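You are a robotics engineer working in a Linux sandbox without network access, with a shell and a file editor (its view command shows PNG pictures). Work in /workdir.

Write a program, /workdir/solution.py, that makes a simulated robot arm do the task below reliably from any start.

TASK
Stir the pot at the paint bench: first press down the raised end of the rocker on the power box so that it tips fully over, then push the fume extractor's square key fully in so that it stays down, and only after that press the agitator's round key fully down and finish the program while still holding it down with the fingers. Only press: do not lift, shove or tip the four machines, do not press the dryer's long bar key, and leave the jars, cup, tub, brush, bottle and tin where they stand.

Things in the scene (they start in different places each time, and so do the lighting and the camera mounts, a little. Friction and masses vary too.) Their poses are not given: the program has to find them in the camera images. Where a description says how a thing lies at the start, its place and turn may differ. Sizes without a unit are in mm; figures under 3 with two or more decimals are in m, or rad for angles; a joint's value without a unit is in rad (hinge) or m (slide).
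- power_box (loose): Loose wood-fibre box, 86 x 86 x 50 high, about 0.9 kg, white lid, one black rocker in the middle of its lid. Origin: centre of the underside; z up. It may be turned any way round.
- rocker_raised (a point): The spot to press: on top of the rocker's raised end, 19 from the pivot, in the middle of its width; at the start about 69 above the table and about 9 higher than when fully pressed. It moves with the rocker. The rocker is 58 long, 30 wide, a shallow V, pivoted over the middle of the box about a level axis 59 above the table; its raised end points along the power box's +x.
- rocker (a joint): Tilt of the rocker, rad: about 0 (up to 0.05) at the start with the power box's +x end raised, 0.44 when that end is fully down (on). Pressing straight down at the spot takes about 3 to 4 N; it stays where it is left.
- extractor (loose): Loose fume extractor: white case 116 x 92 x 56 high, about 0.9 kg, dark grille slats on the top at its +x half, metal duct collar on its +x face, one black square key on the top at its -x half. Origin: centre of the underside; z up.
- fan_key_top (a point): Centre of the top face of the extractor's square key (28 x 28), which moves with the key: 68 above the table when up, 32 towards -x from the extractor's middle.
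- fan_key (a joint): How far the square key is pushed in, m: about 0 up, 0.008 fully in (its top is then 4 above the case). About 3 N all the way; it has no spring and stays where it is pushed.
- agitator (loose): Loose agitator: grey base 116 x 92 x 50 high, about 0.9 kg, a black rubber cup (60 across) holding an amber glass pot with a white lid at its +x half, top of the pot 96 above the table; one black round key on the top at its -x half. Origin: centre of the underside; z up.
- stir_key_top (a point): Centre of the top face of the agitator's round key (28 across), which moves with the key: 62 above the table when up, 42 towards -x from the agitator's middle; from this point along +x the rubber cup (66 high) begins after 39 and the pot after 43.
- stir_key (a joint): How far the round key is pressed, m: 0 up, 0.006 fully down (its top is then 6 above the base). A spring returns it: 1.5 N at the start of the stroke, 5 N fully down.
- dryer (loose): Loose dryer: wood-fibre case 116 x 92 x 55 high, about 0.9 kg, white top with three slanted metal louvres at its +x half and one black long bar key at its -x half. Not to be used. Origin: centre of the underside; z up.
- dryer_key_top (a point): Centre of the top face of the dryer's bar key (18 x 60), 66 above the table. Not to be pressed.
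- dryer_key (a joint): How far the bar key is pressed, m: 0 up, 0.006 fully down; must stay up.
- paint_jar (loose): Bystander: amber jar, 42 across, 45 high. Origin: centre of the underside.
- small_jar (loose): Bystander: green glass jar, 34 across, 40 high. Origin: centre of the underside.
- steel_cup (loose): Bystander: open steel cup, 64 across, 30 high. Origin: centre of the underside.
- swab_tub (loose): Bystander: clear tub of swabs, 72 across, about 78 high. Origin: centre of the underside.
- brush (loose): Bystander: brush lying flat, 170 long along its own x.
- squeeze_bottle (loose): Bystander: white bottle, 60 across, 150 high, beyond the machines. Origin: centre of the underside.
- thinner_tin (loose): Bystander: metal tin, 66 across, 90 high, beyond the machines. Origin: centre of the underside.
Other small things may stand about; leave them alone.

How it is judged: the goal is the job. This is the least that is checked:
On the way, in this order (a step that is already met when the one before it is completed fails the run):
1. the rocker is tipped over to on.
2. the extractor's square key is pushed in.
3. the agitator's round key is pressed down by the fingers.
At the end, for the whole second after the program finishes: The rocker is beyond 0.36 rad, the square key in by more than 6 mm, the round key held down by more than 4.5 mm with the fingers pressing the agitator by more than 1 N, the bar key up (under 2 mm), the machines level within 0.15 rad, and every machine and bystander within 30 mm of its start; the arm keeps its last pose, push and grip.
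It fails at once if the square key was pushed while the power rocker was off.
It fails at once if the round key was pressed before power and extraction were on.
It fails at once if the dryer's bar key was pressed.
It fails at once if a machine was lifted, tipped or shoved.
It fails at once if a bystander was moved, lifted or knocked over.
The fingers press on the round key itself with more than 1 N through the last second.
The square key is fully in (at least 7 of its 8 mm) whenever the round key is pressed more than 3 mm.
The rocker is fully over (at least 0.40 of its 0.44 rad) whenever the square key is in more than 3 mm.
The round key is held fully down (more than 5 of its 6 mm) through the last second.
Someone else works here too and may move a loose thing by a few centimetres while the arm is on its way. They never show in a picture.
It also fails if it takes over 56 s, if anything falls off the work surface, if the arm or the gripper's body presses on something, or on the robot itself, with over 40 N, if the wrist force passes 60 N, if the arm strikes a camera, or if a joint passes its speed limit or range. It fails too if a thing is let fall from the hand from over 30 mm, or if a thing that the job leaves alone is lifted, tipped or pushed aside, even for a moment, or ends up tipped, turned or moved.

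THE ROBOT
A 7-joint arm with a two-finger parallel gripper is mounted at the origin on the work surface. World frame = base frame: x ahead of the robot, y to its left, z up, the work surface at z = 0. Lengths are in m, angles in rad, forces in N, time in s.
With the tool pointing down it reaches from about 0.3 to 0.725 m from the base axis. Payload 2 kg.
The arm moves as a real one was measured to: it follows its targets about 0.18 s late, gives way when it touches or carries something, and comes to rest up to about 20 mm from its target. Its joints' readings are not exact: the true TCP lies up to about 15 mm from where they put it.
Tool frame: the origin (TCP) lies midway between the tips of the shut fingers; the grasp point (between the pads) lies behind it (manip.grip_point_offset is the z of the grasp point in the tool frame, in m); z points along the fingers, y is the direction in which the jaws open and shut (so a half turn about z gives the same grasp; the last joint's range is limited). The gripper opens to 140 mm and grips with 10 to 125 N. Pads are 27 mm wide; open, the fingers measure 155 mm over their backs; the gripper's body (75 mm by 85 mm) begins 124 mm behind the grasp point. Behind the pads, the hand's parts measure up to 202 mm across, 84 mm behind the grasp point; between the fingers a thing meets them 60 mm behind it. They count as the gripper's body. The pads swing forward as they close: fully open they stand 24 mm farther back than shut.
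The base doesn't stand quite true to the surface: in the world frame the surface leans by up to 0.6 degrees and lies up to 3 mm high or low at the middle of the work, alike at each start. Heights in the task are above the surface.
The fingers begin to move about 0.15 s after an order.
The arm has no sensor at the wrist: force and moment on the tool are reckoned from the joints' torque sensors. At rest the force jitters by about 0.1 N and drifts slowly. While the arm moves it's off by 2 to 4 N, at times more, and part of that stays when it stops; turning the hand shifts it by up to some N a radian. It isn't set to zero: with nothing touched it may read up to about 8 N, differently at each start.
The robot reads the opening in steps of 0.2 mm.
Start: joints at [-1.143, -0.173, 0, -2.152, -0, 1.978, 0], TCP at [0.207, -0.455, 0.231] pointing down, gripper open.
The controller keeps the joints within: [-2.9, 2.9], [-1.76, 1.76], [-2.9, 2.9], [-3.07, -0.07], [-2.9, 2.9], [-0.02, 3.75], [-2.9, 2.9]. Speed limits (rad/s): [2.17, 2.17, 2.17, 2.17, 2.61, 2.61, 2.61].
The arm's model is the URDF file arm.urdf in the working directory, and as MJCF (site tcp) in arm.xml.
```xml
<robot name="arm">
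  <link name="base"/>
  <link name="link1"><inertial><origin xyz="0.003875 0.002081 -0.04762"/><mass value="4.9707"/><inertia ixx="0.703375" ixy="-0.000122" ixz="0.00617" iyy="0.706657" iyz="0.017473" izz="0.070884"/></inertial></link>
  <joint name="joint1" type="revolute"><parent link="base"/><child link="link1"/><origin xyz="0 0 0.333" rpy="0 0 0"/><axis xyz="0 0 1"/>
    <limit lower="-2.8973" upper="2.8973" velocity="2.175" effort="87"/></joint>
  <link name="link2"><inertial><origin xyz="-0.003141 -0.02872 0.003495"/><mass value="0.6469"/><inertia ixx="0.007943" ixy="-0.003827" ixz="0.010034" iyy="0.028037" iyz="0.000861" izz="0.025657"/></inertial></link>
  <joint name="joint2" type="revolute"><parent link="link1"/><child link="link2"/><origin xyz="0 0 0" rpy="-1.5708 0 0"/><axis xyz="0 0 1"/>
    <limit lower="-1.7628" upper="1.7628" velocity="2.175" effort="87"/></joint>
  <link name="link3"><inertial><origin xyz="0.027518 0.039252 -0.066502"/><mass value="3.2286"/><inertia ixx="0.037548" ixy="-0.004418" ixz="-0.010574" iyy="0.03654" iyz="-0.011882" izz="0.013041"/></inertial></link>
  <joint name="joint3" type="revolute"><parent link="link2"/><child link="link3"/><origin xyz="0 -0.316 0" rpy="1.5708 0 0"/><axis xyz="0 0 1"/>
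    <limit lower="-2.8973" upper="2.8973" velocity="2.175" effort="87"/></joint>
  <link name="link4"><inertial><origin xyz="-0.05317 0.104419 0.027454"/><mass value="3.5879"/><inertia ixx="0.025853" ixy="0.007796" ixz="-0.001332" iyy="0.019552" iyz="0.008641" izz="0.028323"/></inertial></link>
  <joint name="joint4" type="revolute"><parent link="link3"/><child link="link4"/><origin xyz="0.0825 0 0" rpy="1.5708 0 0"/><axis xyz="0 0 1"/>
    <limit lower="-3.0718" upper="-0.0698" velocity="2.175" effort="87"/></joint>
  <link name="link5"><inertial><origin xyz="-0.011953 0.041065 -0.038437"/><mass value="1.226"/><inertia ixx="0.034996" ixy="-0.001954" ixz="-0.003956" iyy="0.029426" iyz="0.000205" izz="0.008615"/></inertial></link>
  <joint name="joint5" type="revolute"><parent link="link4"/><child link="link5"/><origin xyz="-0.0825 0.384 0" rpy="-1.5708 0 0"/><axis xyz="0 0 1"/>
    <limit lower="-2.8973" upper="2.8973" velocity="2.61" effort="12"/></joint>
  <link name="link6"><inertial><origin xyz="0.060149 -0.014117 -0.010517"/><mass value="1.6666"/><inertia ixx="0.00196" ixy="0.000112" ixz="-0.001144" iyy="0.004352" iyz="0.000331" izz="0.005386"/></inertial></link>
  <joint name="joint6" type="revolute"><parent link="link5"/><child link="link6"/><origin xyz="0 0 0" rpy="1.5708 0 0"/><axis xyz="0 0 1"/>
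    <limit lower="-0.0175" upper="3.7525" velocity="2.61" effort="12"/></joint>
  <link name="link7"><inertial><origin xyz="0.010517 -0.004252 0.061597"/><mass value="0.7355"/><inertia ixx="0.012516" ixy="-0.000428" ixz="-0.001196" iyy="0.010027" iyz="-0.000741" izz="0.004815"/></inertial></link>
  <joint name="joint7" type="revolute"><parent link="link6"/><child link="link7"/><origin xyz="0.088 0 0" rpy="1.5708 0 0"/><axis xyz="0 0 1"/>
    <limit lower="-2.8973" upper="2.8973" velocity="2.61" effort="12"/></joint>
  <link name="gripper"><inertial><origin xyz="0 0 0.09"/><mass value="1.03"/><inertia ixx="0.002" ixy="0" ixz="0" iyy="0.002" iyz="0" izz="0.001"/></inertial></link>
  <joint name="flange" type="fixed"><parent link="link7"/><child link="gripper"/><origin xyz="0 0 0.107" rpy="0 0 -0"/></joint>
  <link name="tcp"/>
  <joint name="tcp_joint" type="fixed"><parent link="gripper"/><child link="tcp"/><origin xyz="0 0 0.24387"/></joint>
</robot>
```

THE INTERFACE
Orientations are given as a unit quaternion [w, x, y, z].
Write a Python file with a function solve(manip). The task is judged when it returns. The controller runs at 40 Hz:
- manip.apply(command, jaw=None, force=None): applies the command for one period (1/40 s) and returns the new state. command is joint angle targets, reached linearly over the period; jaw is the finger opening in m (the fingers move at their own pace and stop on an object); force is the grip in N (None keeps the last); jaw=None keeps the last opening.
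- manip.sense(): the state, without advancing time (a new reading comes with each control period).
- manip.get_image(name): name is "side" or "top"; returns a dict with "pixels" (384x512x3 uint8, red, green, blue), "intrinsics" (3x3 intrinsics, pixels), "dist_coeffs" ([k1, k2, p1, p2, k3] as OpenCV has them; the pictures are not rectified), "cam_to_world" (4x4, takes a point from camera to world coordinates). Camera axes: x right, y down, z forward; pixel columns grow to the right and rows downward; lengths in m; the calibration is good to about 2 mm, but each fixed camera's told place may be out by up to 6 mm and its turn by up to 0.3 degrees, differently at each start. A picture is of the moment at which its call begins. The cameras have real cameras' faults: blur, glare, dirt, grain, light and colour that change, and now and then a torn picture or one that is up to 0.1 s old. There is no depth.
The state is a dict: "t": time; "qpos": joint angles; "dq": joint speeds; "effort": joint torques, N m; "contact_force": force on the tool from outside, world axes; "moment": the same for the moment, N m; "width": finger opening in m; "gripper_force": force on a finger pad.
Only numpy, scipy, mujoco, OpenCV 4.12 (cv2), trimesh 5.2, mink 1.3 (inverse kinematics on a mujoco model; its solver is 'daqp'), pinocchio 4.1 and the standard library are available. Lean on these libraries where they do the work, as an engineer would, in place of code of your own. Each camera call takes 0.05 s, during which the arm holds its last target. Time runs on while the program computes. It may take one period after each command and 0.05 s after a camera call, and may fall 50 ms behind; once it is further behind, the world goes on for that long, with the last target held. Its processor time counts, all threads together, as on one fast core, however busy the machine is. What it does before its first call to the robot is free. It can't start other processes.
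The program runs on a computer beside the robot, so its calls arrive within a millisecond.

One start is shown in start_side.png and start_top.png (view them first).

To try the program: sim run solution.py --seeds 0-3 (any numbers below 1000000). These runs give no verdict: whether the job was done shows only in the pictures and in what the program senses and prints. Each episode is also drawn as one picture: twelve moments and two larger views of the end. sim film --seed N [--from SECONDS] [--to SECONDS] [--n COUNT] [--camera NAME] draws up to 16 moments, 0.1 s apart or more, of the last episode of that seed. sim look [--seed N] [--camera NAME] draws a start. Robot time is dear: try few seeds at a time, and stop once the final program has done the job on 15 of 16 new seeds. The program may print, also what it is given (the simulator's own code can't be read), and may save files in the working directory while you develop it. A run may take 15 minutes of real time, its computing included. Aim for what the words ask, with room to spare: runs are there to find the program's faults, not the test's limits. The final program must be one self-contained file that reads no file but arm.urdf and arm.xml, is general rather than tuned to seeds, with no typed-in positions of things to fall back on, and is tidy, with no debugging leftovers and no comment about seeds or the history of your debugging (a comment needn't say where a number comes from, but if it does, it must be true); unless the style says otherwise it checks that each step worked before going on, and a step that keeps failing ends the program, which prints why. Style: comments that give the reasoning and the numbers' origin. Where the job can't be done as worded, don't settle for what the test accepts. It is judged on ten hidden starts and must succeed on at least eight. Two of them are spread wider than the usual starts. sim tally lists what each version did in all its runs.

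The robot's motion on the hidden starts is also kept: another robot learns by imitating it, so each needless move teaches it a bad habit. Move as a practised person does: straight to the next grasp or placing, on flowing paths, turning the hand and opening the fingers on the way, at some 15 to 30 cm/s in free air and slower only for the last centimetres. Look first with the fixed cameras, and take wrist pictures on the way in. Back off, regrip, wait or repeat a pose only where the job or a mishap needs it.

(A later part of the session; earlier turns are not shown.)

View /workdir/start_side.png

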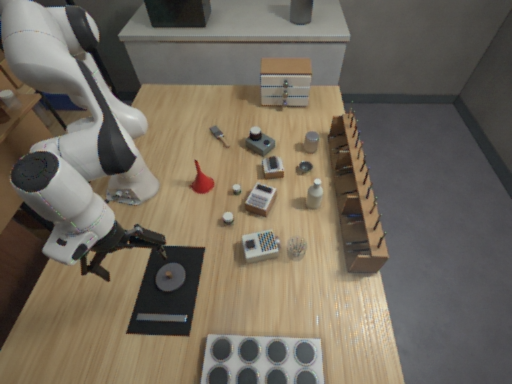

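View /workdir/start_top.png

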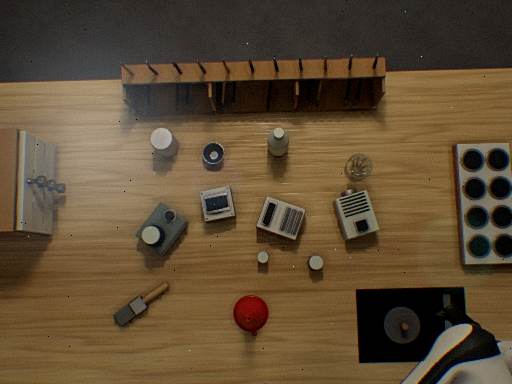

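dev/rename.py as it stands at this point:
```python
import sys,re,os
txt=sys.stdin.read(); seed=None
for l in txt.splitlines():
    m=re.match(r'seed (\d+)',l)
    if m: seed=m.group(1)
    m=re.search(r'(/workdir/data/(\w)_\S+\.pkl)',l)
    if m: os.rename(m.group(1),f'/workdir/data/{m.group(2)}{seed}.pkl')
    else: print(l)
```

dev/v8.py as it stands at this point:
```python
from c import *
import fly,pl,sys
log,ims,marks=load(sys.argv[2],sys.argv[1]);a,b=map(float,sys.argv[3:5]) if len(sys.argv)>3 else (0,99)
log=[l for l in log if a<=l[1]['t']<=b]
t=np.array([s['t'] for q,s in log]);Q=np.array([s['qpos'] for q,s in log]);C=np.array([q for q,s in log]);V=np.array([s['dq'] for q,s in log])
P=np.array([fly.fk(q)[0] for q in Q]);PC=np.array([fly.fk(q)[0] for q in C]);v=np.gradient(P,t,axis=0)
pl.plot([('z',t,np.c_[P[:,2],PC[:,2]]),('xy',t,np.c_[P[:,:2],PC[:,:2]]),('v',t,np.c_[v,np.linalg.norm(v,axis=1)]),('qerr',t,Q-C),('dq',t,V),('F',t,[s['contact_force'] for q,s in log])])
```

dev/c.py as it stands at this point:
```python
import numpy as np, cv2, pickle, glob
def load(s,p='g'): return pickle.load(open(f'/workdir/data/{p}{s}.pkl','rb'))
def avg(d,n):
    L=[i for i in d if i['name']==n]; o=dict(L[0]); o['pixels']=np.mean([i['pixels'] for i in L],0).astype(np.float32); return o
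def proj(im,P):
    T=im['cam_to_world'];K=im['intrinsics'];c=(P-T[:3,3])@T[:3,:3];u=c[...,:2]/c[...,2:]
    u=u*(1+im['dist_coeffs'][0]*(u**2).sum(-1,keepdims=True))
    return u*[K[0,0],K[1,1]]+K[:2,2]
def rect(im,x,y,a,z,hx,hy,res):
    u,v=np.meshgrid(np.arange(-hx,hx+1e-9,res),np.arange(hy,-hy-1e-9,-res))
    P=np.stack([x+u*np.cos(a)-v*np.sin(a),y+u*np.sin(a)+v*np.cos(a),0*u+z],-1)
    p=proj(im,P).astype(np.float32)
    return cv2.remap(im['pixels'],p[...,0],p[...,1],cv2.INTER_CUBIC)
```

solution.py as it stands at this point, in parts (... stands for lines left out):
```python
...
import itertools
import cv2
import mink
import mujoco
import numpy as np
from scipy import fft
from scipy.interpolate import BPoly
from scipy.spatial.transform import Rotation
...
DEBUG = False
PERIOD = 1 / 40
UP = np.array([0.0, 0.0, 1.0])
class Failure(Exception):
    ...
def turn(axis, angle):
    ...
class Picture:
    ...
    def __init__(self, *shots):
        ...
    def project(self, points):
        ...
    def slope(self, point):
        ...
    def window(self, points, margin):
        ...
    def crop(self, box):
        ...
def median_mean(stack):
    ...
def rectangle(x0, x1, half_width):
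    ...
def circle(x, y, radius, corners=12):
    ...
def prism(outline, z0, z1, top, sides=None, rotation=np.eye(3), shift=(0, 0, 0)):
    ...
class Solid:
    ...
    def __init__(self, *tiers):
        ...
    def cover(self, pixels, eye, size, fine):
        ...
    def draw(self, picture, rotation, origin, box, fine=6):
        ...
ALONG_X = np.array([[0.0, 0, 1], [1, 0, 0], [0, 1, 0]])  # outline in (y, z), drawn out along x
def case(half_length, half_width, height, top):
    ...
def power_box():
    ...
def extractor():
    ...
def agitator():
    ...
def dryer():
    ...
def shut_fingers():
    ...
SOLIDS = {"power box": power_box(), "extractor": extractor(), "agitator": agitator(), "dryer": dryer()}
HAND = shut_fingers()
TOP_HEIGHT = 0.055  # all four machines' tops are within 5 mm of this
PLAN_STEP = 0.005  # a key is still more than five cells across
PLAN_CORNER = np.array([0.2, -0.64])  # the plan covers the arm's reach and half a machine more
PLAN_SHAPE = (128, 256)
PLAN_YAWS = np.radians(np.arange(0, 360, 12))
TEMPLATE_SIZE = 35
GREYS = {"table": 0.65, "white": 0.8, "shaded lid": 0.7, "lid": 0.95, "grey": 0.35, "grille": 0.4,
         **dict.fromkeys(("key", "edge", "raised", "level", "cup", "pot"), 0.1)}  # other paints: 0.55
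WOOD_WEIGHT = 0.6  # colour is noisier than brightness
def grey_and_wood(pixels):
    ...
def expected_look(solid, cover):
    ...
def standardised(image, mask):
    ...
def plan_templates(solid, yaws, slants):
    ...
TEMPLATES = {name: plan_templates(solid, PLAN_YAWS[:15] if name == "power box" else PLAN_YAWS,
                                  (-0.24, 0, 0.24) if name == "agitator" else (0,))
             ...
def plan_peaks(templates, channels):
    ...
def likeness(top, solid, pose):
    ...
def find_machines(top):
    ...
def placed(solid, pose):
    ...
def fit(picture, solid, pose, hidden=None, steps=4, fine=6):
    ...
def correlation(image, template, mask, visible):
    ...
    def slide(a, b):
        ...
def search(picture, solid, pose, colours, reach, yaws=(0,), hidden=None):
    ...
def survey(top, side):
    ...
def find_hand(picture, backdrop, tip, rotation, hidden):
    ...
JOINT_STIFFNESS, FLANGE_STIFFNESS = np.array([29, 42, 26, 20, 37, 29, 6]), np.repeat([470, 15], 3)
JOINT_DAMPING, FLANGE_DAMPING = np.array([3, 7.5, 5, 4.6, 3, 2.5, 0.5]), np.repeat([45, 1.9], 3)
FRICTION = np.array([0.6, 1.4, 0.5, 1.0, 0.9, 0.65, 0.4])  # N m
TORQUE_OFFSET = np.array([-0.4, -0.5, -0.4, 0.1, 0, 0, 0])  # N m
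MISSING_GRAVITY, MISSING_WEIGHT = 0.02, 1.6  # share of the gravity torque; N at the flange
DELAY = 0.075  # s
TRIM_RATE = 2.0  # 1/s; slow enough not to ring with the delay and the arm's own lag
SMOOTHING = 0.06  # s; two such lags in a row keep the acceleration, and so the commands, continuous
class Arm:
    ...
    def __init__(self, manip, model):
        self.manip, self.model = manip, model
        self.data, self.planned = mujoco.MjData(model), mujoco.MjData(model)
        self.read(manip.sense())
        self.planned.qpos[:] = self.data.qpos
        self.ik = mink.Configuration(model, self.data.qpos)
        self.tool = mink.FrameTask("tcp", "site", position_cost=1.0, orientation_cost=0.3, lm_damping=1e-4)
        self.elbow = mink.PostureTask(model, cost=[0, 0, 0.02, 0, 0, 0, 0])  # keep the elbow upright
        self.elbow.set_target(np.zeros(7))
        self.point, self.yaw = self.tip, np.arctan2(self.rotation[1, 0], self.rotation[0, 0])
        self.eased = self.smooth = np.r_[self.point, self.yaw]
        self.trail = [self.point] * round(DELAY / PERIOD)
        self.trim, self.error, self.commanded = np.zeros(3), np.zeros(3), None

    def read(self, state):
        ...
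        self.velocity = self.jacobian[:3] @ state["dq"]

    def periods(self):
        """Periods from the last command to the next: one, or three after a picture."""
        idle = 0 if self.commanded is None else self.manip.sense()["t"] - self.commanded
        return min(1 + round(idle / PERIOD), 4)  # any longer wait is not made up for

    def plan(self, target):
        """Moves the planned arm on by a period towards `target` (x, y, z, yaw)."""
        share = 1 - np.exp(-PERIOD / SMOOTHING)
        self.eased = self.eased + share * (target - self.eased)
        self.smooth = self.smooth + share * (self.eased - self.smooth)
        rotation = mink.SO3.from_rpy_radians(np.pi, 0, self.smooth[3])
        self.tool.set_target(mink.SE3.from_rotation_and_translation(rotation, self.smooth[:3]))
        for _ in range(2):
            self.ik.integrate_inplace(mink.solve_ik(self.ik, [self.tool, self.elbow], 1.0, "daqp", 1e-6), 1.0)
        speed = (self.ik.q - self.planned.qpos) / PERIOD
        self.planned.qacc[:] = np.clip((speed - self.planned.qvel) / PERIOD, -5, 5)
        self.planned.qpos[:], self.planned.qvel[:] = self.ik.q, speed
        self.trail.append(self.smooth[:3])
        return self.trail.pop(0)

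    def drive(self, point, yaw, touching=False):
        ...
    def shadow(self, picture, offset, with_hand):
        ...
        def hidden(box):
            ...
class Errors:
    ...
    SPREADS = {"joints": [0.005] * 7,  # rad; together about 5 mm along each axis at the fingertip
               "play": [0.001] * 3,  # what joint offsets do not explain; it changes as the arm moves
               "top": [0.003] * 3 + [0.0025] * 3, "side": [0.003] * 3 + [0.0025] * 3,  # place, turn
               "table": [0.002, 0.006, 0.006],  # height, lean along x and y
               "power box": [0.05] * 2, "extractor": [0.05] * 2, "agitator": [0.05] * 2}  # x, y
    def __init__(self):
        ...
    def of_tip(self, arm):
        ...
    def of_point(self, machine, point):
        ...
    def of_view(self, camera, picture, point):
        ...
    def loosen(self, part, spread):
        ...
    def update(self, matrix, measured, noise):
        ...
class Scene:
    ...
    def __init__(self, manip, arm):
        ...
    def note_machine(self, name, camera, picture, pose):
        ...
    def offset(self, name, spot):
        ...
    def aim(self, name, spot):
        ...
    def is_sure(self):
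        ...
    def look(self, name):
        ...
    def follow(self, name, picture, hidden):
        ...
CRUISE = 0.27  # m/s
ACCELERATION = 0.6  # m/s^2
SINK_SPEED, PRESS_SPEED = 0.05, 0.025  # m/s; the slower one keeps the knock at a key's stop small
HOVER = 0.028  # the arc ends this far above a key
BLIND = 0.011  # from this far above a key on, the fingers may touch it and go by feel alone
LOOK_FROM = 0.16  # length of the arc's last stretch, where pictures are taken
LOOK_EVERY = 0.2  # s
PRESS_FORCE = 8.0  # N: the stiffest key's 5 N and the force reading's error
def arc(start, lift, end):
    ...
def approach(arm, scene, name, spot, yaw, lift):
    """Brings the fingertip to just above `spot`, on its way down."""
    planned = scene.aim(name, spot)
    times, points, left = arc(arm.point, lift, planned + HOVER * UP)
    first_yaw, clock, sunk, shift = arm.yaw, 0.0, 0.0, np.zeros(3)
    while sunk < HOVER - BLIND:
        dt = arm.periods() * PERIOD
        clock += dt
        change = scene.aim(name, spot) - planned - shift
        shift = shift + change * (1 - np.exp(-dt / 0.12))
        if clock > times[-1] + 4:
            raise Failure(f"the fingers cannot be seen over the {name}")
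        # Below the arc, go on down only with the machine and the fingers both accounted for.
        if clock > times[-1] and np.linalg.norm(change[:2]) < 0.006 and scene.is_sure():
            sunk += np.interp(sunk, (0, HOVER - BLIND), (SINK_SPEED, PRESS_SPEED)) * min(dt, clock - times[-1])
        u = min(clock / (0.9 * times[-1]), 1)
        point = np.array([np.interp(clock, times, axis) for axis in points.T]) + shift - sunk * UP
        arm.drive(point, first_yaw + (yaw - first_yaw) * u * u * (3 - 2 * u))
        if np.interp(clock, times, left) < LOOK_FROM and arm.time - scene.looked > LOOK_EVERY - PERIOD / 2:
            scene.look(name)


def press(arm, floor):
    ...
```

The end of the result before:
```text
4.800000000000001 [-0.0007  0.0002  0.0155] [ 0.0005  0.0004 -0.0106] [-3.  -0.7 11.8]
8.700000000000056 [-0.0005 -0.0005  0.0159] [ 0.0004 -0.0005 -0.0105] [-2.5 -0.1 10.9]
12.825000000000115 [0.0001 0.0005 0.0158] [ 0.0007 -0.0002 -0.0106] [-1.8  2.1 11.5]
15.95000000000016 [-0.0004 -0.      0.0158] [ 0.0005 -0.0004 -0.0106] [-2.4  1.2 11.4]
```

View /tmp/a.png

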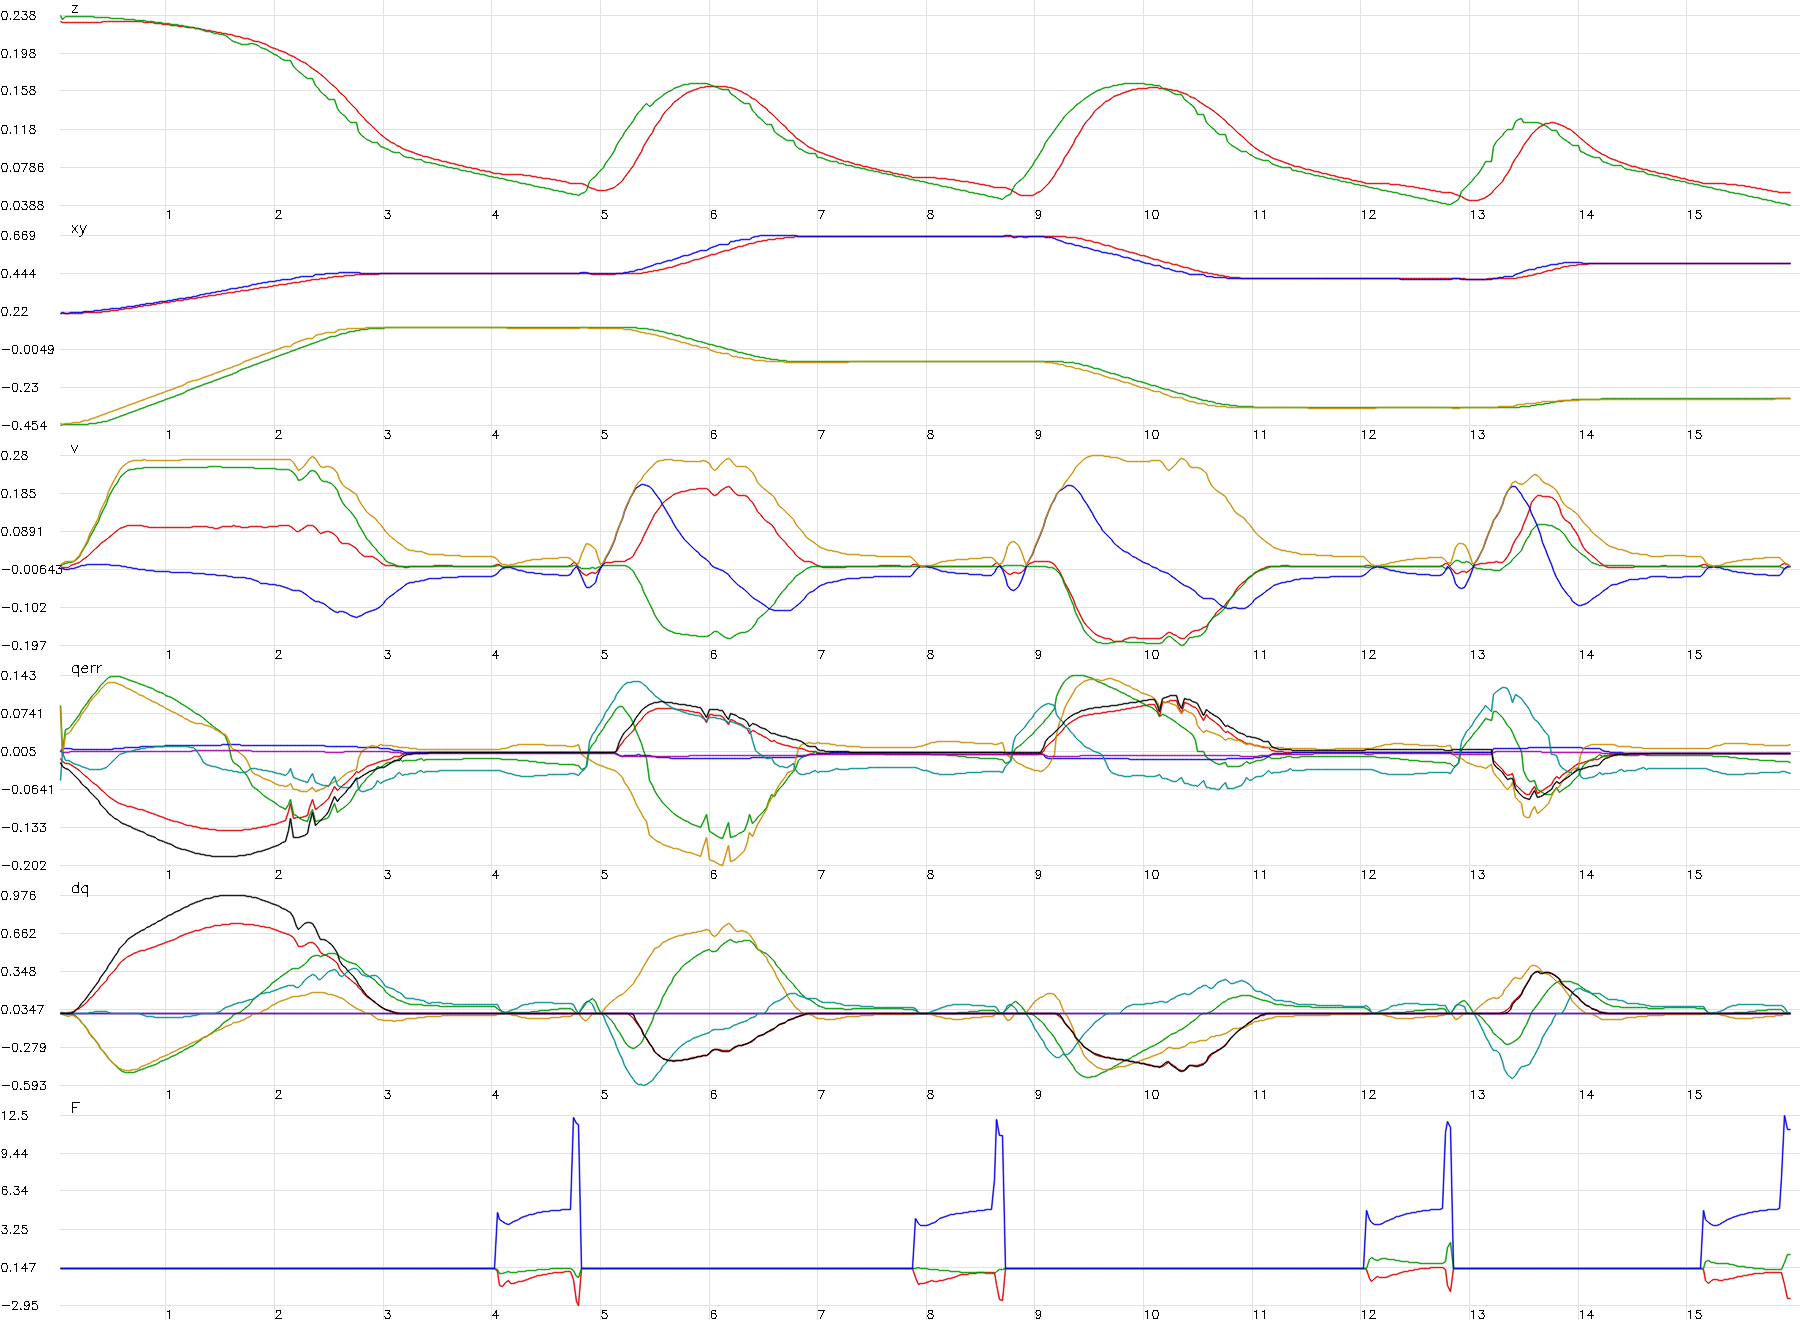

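```bash
cd /workdir; cat > /tmp/ed.py <<'E'
s=open('solution.py').read()
s=s.replace("""        self.planned.qpos[:] = self.data.qpos
        self.ik =""","""        self.ik =""")
s=s.replace("""        self.trim, self.error, self.commanded = np.zeros(3), np.zeros(3), None
""","""        self.trim, self.error, self.commanded = np.zeros(3), np.zeros(3), None
        self.planned.qpos[:] = self.joints_for(self.smooth)
""")
s=s.replace('''    def plan(self, target):''','''    def joints_for(self, target):
        rotation = mink.SO3.from_rpy_radians(np.pi, 0, target[3])
        self.tool.set_target(mink.SE3.from_rotation_and_translation(rotation, target[:3]))
        for _ in range(2):
            self.ik.integrate_inplace(mink.solve_ik(self.ik, [self.tool, self.elbow], 1.0, "daqp", 1e-6), 1.0)
        return self.ik.q

    def plan(self, target):''')
a=s.index("        rotation = mink.SO3.from_rpy_radians(np.pi, 0, self.smooth[3])");b=s.index("        self.planned.qacc")
s=s[:a]+"        speed = (self.joints_for(self.smooth) - self.planned.qpos) / PERIOD\n"+s[b:]
s=s.replace("""        arm.drive(point, first_yaw + (yaw - first_yaw) * u * u * (3 - 2 * u))""","""        arm.drive(point, first_yaw + (yaw - first_yaw) * u * u * (3 - 2 * u), touching=lift and clock < 0.45)""")
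open('solution.py','w').write(s)
E
python /tmp/ed.py
cat > dev/probe_tail.py <<'E'

def solve(manip):
    global DEBUG
    DEBUG=1
    m=Rec(manip)
    try:
        arm=Arm(m,mujoco.MjModel.from_xml_path("arm.xml"));sc=Scene(m,arm)
        print('t',m.sense()['t'])
        a=sc.pose['power box'][2];y=(a+np.pi)%np.pi-np.pi;lift=0
        for name,spot,yaw in [('power box',(0.022,0,.072),y),('power box',(0,.027,.066),y),('power box',(0,-.027,.066),y),('power box',(0,-.041,.066),y),('extractor',(-.032,0,.068),-np.pi/2),('agitator',(-.042,0,.062),-np.pi/2)]:
            approach(arm,sc,name,np.array(spot),yaw,lift);t0=arm.time;g=sc.aim(name,np.array(spot))
            r=press(arm,.03);t1=arm.time;r[:,0]-=g[2]-spot[2]
            print(name,spot,'t',t0,t1,'miss',((arm.tip-g)[:2]*1e3).round(1),'touch',(r[np.argmax(r[:,1]>1.5),0]*1e3).round(1),'stop',(r[-1,0]*1e3).round(1),'F',(arm.force).round(1),'over',(arm.tip-arm.point).round(4),'tip err',(sc.errors.of_tip(arm)@sc.errors.mean*1e3).round(1))
            m.marks.append((name,t0,t1,g-(0,0,spot[2]),r));lift=arm.tip[2]-arm.point[2]+.025
    finally: m.save('p')
E
cat dev/h.py solution.py dev/probe_tail.py > dev/probe.py; sim run dev/probe.py --seeds 8,10 | python dev/rename.py; sim tally | tail -2; python dev/v8.py p 8
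```

View /tmp/a.png

```text
seed 8: ran (20.37 s, 0.29 s of it while the program computed)
  peaks (forces smoothed over 0.04 s; joint_speed as a share of its limit): {'wrist_N': 11.85, 'joint_speed': 0.5}
  printed:
    [[1.34], [1.2], [1.38], [1.05, 0.94]]
    power box 1.34 [0.438 0.056 1.014] [-1.86 -2.2 ]
    extractor 1.2 [ 0.643 -0.08   0.133] [-0.43]
    agitator 1.38 [0.582 0.211 0.963] [-2.08]
    t 0.6917
    power box (0.022, 0, 0.072) t 3.8167 4.9667 miss [-1.4 -1.9] touch 76.2 stop 66.2 F [-3.6  1.  13.6] over [-0.0013 -0.0019  0.012 ] tip err [-2.6  0.7 -0.5]
    power box (0, 0.027, 0.066) t 6.2917 7.5417 miss [0.1 0.2] touch 55.4 stop 55.3 F [-4.1  0.6 12.7] over [0.0001 0.0003 0.0099] tip err [-3.3  0.  -1. ]
    power box (0, -0.027, 0.066) t 9.0417 10.0917 miss [0.2 0.4] touch 55.1 stop 55.1 F [-6.7  3.1 12.6] over [0.0002 0.0004 0.0061] tip err [-2.9 -0.4 -0.7]
    power box (0, -0.041, 0.066) t 11.2167 12.3167 miss [ 0.4 -0.6] touch 55.2 stop 55.2 F [-6.3  0.1 14. ] over [ 0.0004 -0.0006  0.0057] tip err [-3.2 -0.3 -0.6]
    extractor (-0.032, 0, 0.068) t 14.6667 15.6417 miss [-0.2 -0.1] touch 75.3 stop 67.4 F [-3.2  3.  10.9] over [-0.0003  0.0001  0.0131] tip err [-2.4 -0.3 -0.9]
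    agitator (-0.042, 0, 0.062) t 18.0167 19.0667 miss [ 0.5 -1.4] touch 65.2 stop 59.7 F [-2.8 -0.  12.6] over [ 0.0006 -0.0014  0.0135] tip err [-2.4 -2.1 -4.6]
seed 10: ran (20.72 s, 0.12 s of it while the program computed)
  peaks (forces smoothed over 0.04 s; joint_speed as a share of its limit): {'wrist_N': 13.6, 'joint_speed': 0.53}
  printed:
    [[1.39], [1.28], [1.24], [1.2, 0.95]]
    power box 1.39 [ 0.526 -0.163  2.607] [-2.98 -2.6 ]
    extractor 1.28 [0.515 0.116 5.145] [-1.]
    agitator 1.24 [ 0.526 -0.347  6.153] [-2.04]
    t 0.5167
    power box (0.022, 0, 0.072) t 3.2667 4.2667 miss [-2.6  0.7] touch 79.2 stop 69.4 F [-0.2  5.2 13.7] over [-0.0025  0.0007  0.0119] tip err [-0.4  4.   1.3]
    power box (0, 0.027, 0.066) t 5.6167 6.7917 miss [0.2 0.4] touch 59.0 stop 59.0 F [-2.8  5.8 14.2] over [0.0002 0.0003 0.0119] tip err [-0.4  4.1  1.3]
    power box (0, -0.027, 0.066) t 8.2917 9.3917 miss [0.2 0.6] touch 60.2 stop 60.0 F [-2.6  2.8 14.9] over [0.0003 0.0006 0.0121] tip err [-0.7  2.8  2.2]
    power box (0, -0.041, 0.066) t 10.5417 11.6667 miss [-0.  -0.8] touch 73.0 stop 60.3 F [-2.6  4.5 13.1] over [-0.     -0.0009  0.0117] tip err [-0.8  3.1  2.4]
    extractor (-0.032, 0, 0.068) t 14.0917 15.1917 miss [ 0.6 -1.2] touch 69.2 stop 62.2 F [-2.7  3.4 14.5] over [ 0.0007 -0.0012  0.0112] tip err [-4.9  2.3 -3.5]
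    agitator (-0.042, 0, 0.062) t 18.3917 19.4167 miss [0.9 1.5] touch 66.4 stop 60.5 F [-1.7  7.5 14.3] over [0.001  0.0011 0.0135] tip err [-1.1  8.2 -4. ]
seed 8 drawn, picture: /workdir/pics/film_20_8.png
seed 10 drawn, picture: /workdir/pics/film_20_10.png
2 run
version 5, dev/probe.py: 2 runs, on seeds 8,10; peak wrist force 14 N, highest fall 0 mm, largest shift of a thing to be left alone 0 mm
The program as it stands hasn't run.
```

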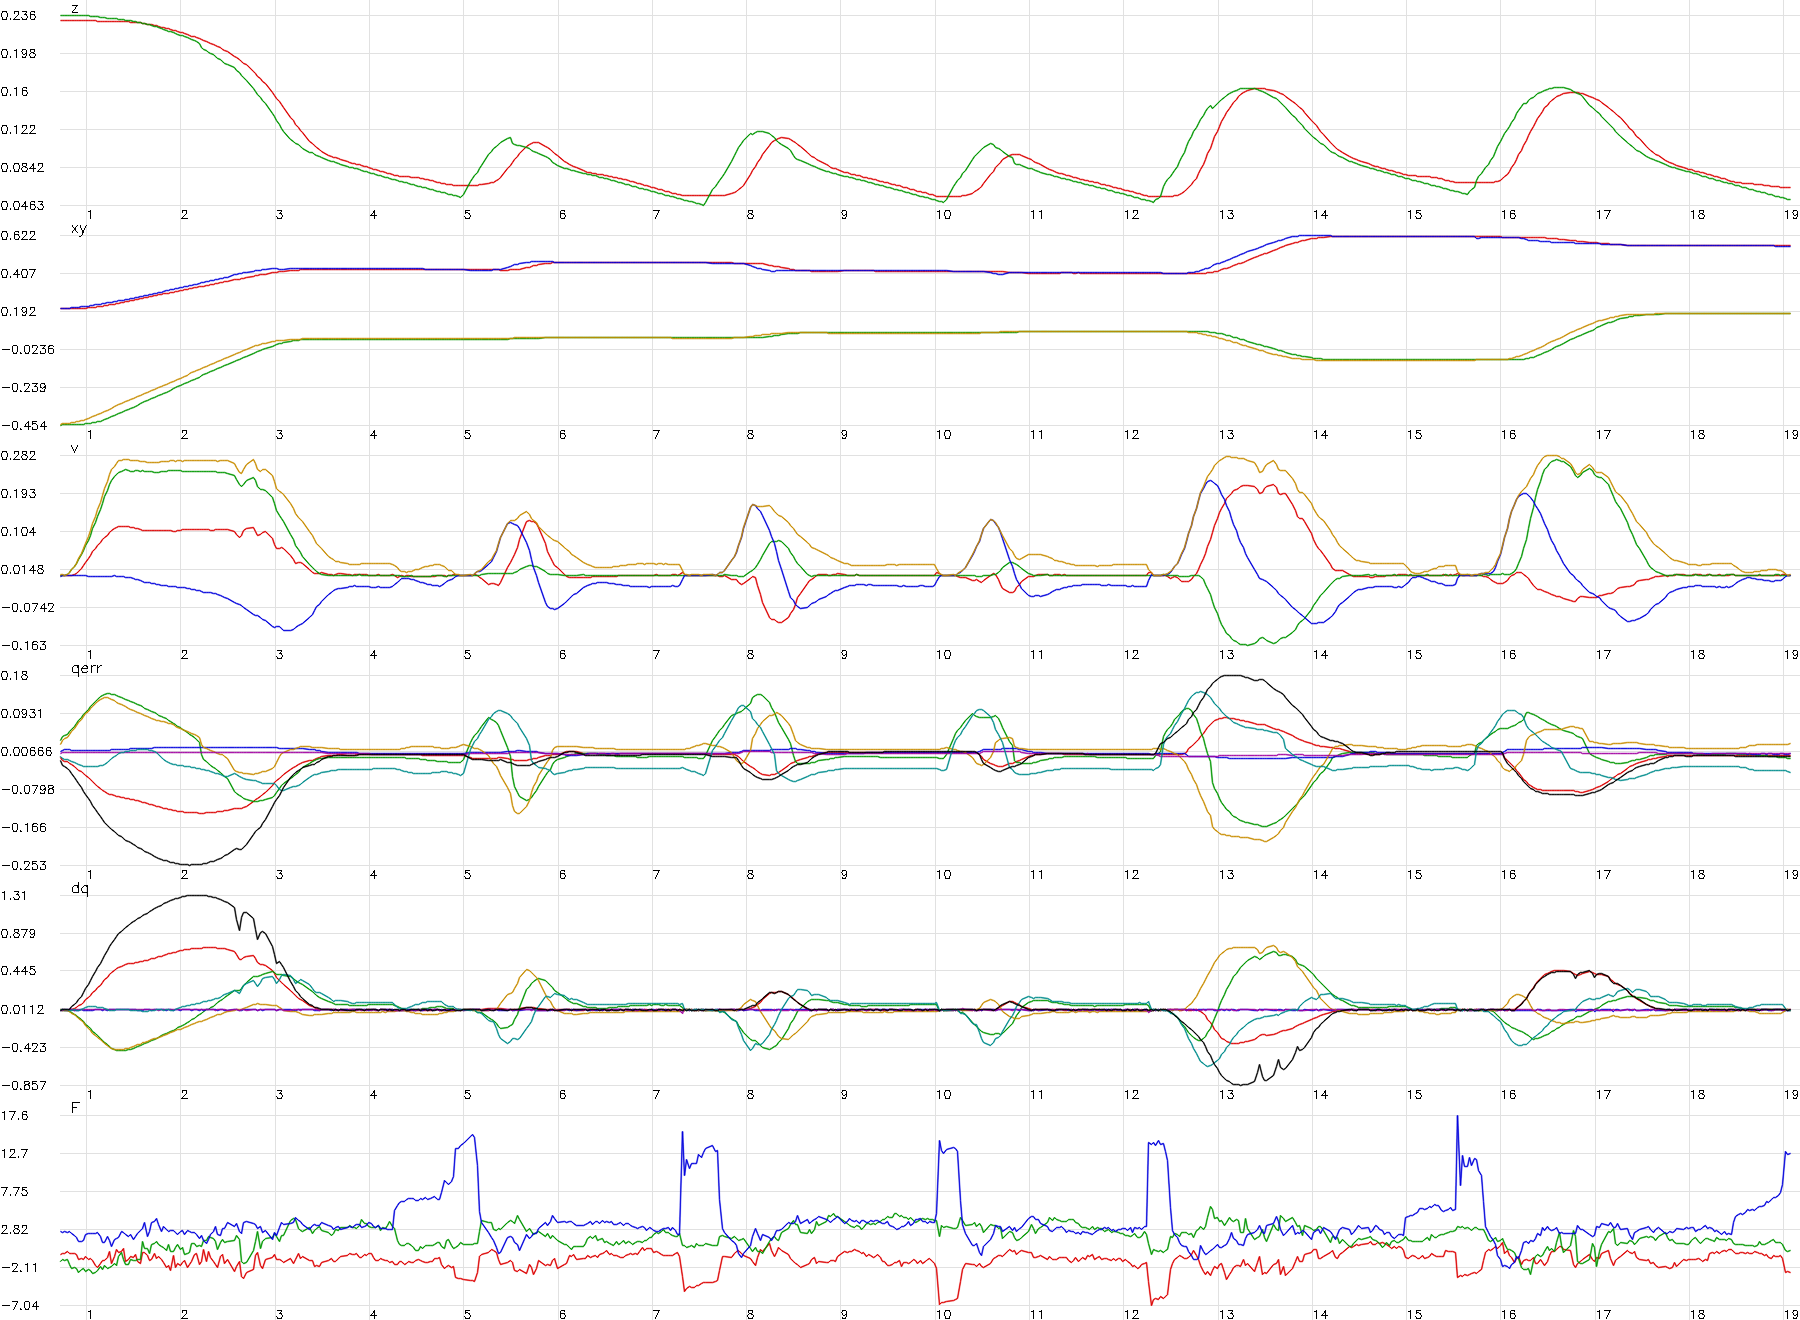

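```bash
cd /workdir; cat > dev/hand.py <<'E'
import sys;sys.path.insert(0,'/workdir')
from c import *
import solution as S,mujoco,fly
from multiprocessing import Pool
class M:
    def __init__(s,st):s.st=st
    def sense(s):return s.st
def items(p,sd):
    log,ims,marks=load(sd,p);back=S.Picture(*[i for i in ims[:8] if i['name']=='side']);out=[]
    for im in ims[8:]:
        if im['name']!='side':continue
        arm=S.Arm(M(im['state']),fly.m)
        if np.linalg.norm(arm.velocity)>.2:continue
        out.append((S.Picture(im),back,arm))
    return out
G=dict(a=-40,fw=12.5,fx=27,b=-76,cw=30,ct=10,ox0=27,oz0=-85,ox1=54,oz1=-158,ot=5,ow=27,ix0=8,ix1=11.5,it=4,iw=35,pz=-150,pw=18,px=40,kz=-170,bz=-180,br=37)
def hand(g):
    b=g['b']
    halves=[(27,[(0,g['a']),(7.5,g['a']),(7.5,0),(0,0)]),(g['fx'],[(0,b),(g['fw'],b),(g['fw'],g['a']),(0,g['a'])]),
     (g['ow'],[(0,b-g['ct']),(g['cw'],b-g['ct']),(g['cw'],b),(0,b)]),
     (g['ow'],[(g['ox1']-g['ot'],g['oz1']),(g['ox1']+g['ot'],g['oz1']),(g['ox0']+g['ot'],g['oz0']),(g['ox0']-g['ot'],g['oz0'])]),
     (g['iw'],[(g['ix1']-g['it'],g['pz']),(g['ix1']+g['it'],g['pz']),(g['ix0']+g['it'],b-5),(g['ix0']-g['it'],b-5)]),
     (g['ow'],[(25,g['kz']-12),(g['ox1']+g['ot'],g['oz1']-12),(g['ox1']+g['ot'],g['oz1']),(25,g['kz'])]),
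     (g['px'],[(0,g['bz']),(38,g['bz']),(g['pw'],g['pz']),(0,g['pz'])])]
    return S.Solid([S.prism(o,-w/2,w/2,'hand',rotation=S.turn('z',a)@S.ALONG_X) for w,o in halves for a in(0,np.pi)]+[S.prism(S.circle(0,0,g['br']),-244,g['bz'],'hand')])
def cost(H,it,show=False):
    pic,back,arm=it;S.HAND=H;tip=arm.tip.copy();sh=np.zeros(3)
    px=S.find_hand(pic,back,tip,arm.rotation,arm.shadow(pic,sh,False))
    if px is None:return None
    sh=np.linalg.pinv(pic.slope(tip))@(px-pic.project(tip));tip=tip+sh
    box=pic.window(REF.points@arm.rotation.T+arm.tip,9);h=1-H.draw(pic,arm.rotation,tip,box,6)[...,0]
    seen,be,vis=pic.crop(box).mean(2),back.crop(box).mean(2),1-arm.shadow(pic,np.zeros(3),False)(box);be*=np.median(seen/(be+1e-3))
    dark=np.percentile(seen[(h*vis)>.8],50);mod=be*(1-h)+dark*h;sc=(np.median(be)*.25)**2
    if show:return seen,mod,vis,px-pic.project(arm.tip)
    return (vis*np.log1p((seen-mod)**2/sc)).sum()
REF=S.HAND
IT=[i for p,sd in(('p',6),('p',7),('p',8),('p',10)) for i in items(p,sd)[::3]]
def ev(a):
    H=hand(a[0]);return [cost(H,i) or np.nan for i in IT[a[1]::4]]
if __name__=='__main__':
  print(len(IT))
  with Pool(4) as P:
    def f(g): return np.concatenate(P.map(ev,[(g,k) for k in range(4)]))
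    b=f(G);print(np.nanmean(b),np.isnan(b).sum())
    for rnd in range(3):
        for k in G:
            st=(1 if abs(G[k])<15 else 3)/(1+rnd/2)
            for sg in(1,-1):
                ok=False
                while True:
                    g=dict(G);g[k]+=sg*st;c=f(g)
                    if np.nanmean(c-b)<-.02:b,G,ok=c,g,True
                    else:break
                if ok:break
        print(np.nanmean(b),{k:round(v,1) for k,v in G.items()},flush=True)
  R=[]
  for it in IT[::max(1,len(IT)//16)][:16]:
    r=cost(hand(G),it,True)
    if r is None:r=[np.zeros((9,9))+1]*4
    g=200/np.percentile(r[0],90);R.append(np.vstack([cv2.resize(np.float32(x*g),(200,300),interpolation=cv2.INTER_CUBIC) for x in(r[0],r[1]*(.5+.5*r[2]))]))
  cv2.imwrite('/tmp/a.png',np.clip(np.vstack([np.hstack(R[:8]),np.hstack(R[8:16])]),0,255).astype(np.uint8))
E
export OMP_NUM_THREADS=1; time python dev/hand.py
```

View /tmp/a.png

```text
51
410.90186 0
335.4635 {'a': -61.0, 'fw': 11.5, 'fx': 27, 'b': -76, 'cw': 30, 'ct': -1.0, 'ox0': 24.0, 'oz0': -85, 'ox1': 48.0, 'oz1': -140.0, 'ot': 3.0, 'ow': 21.0, 'ix0': 8, 'ix1': 11.5, 'it': 4, 'iw': 32.0, 'pz': -153.0, 'pw': 18, 'px': 34.0, 'kz': -176.0, 'bz': -174.0, 'br': 34.0}
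321.70084 {'a': -59.0, 'fw': 11.5, 'fx': 19.0, 'b': -76, 'cw': 30, 'ct': -1.7, 'ox0': 26.0, 'oz0': -81.0, 'ox1': 46.0, 'oz1': -142.0, 'ot': 4.3, 'ow': 19.0, 'ix0': 8, 'ix1': 11.5, 'it': 4, 'iw': 30.0, 'pz': -151.0, 'pw': 16.0, 'px': 32.0, 'kz': -186.0, 'bz': -174.0, 'br': 34.0}
318.9423 {'a': -47.0, 'fw': 11.0, 'fx': 17.5, 'b': -76, 'cw': 30, 'ct': -2.2, 'ox0': 26.0, 'oz0': -81.0, 'ox1': 46.0, 'oz1': -142.0, 'ot': 4.8, 'ow': 19.0, 'ix0': 8, 'ix1': 12.0, 'it': 4, 'iw': 30.0, 'pz': -151.0, 'pw': 16.0, 'px': 32.0, 'kz': -184.5, 'bz': -174.0, 'br': 35.5}

real	0m36.119s
user	1m56.497s
sys	0m1.647s
```

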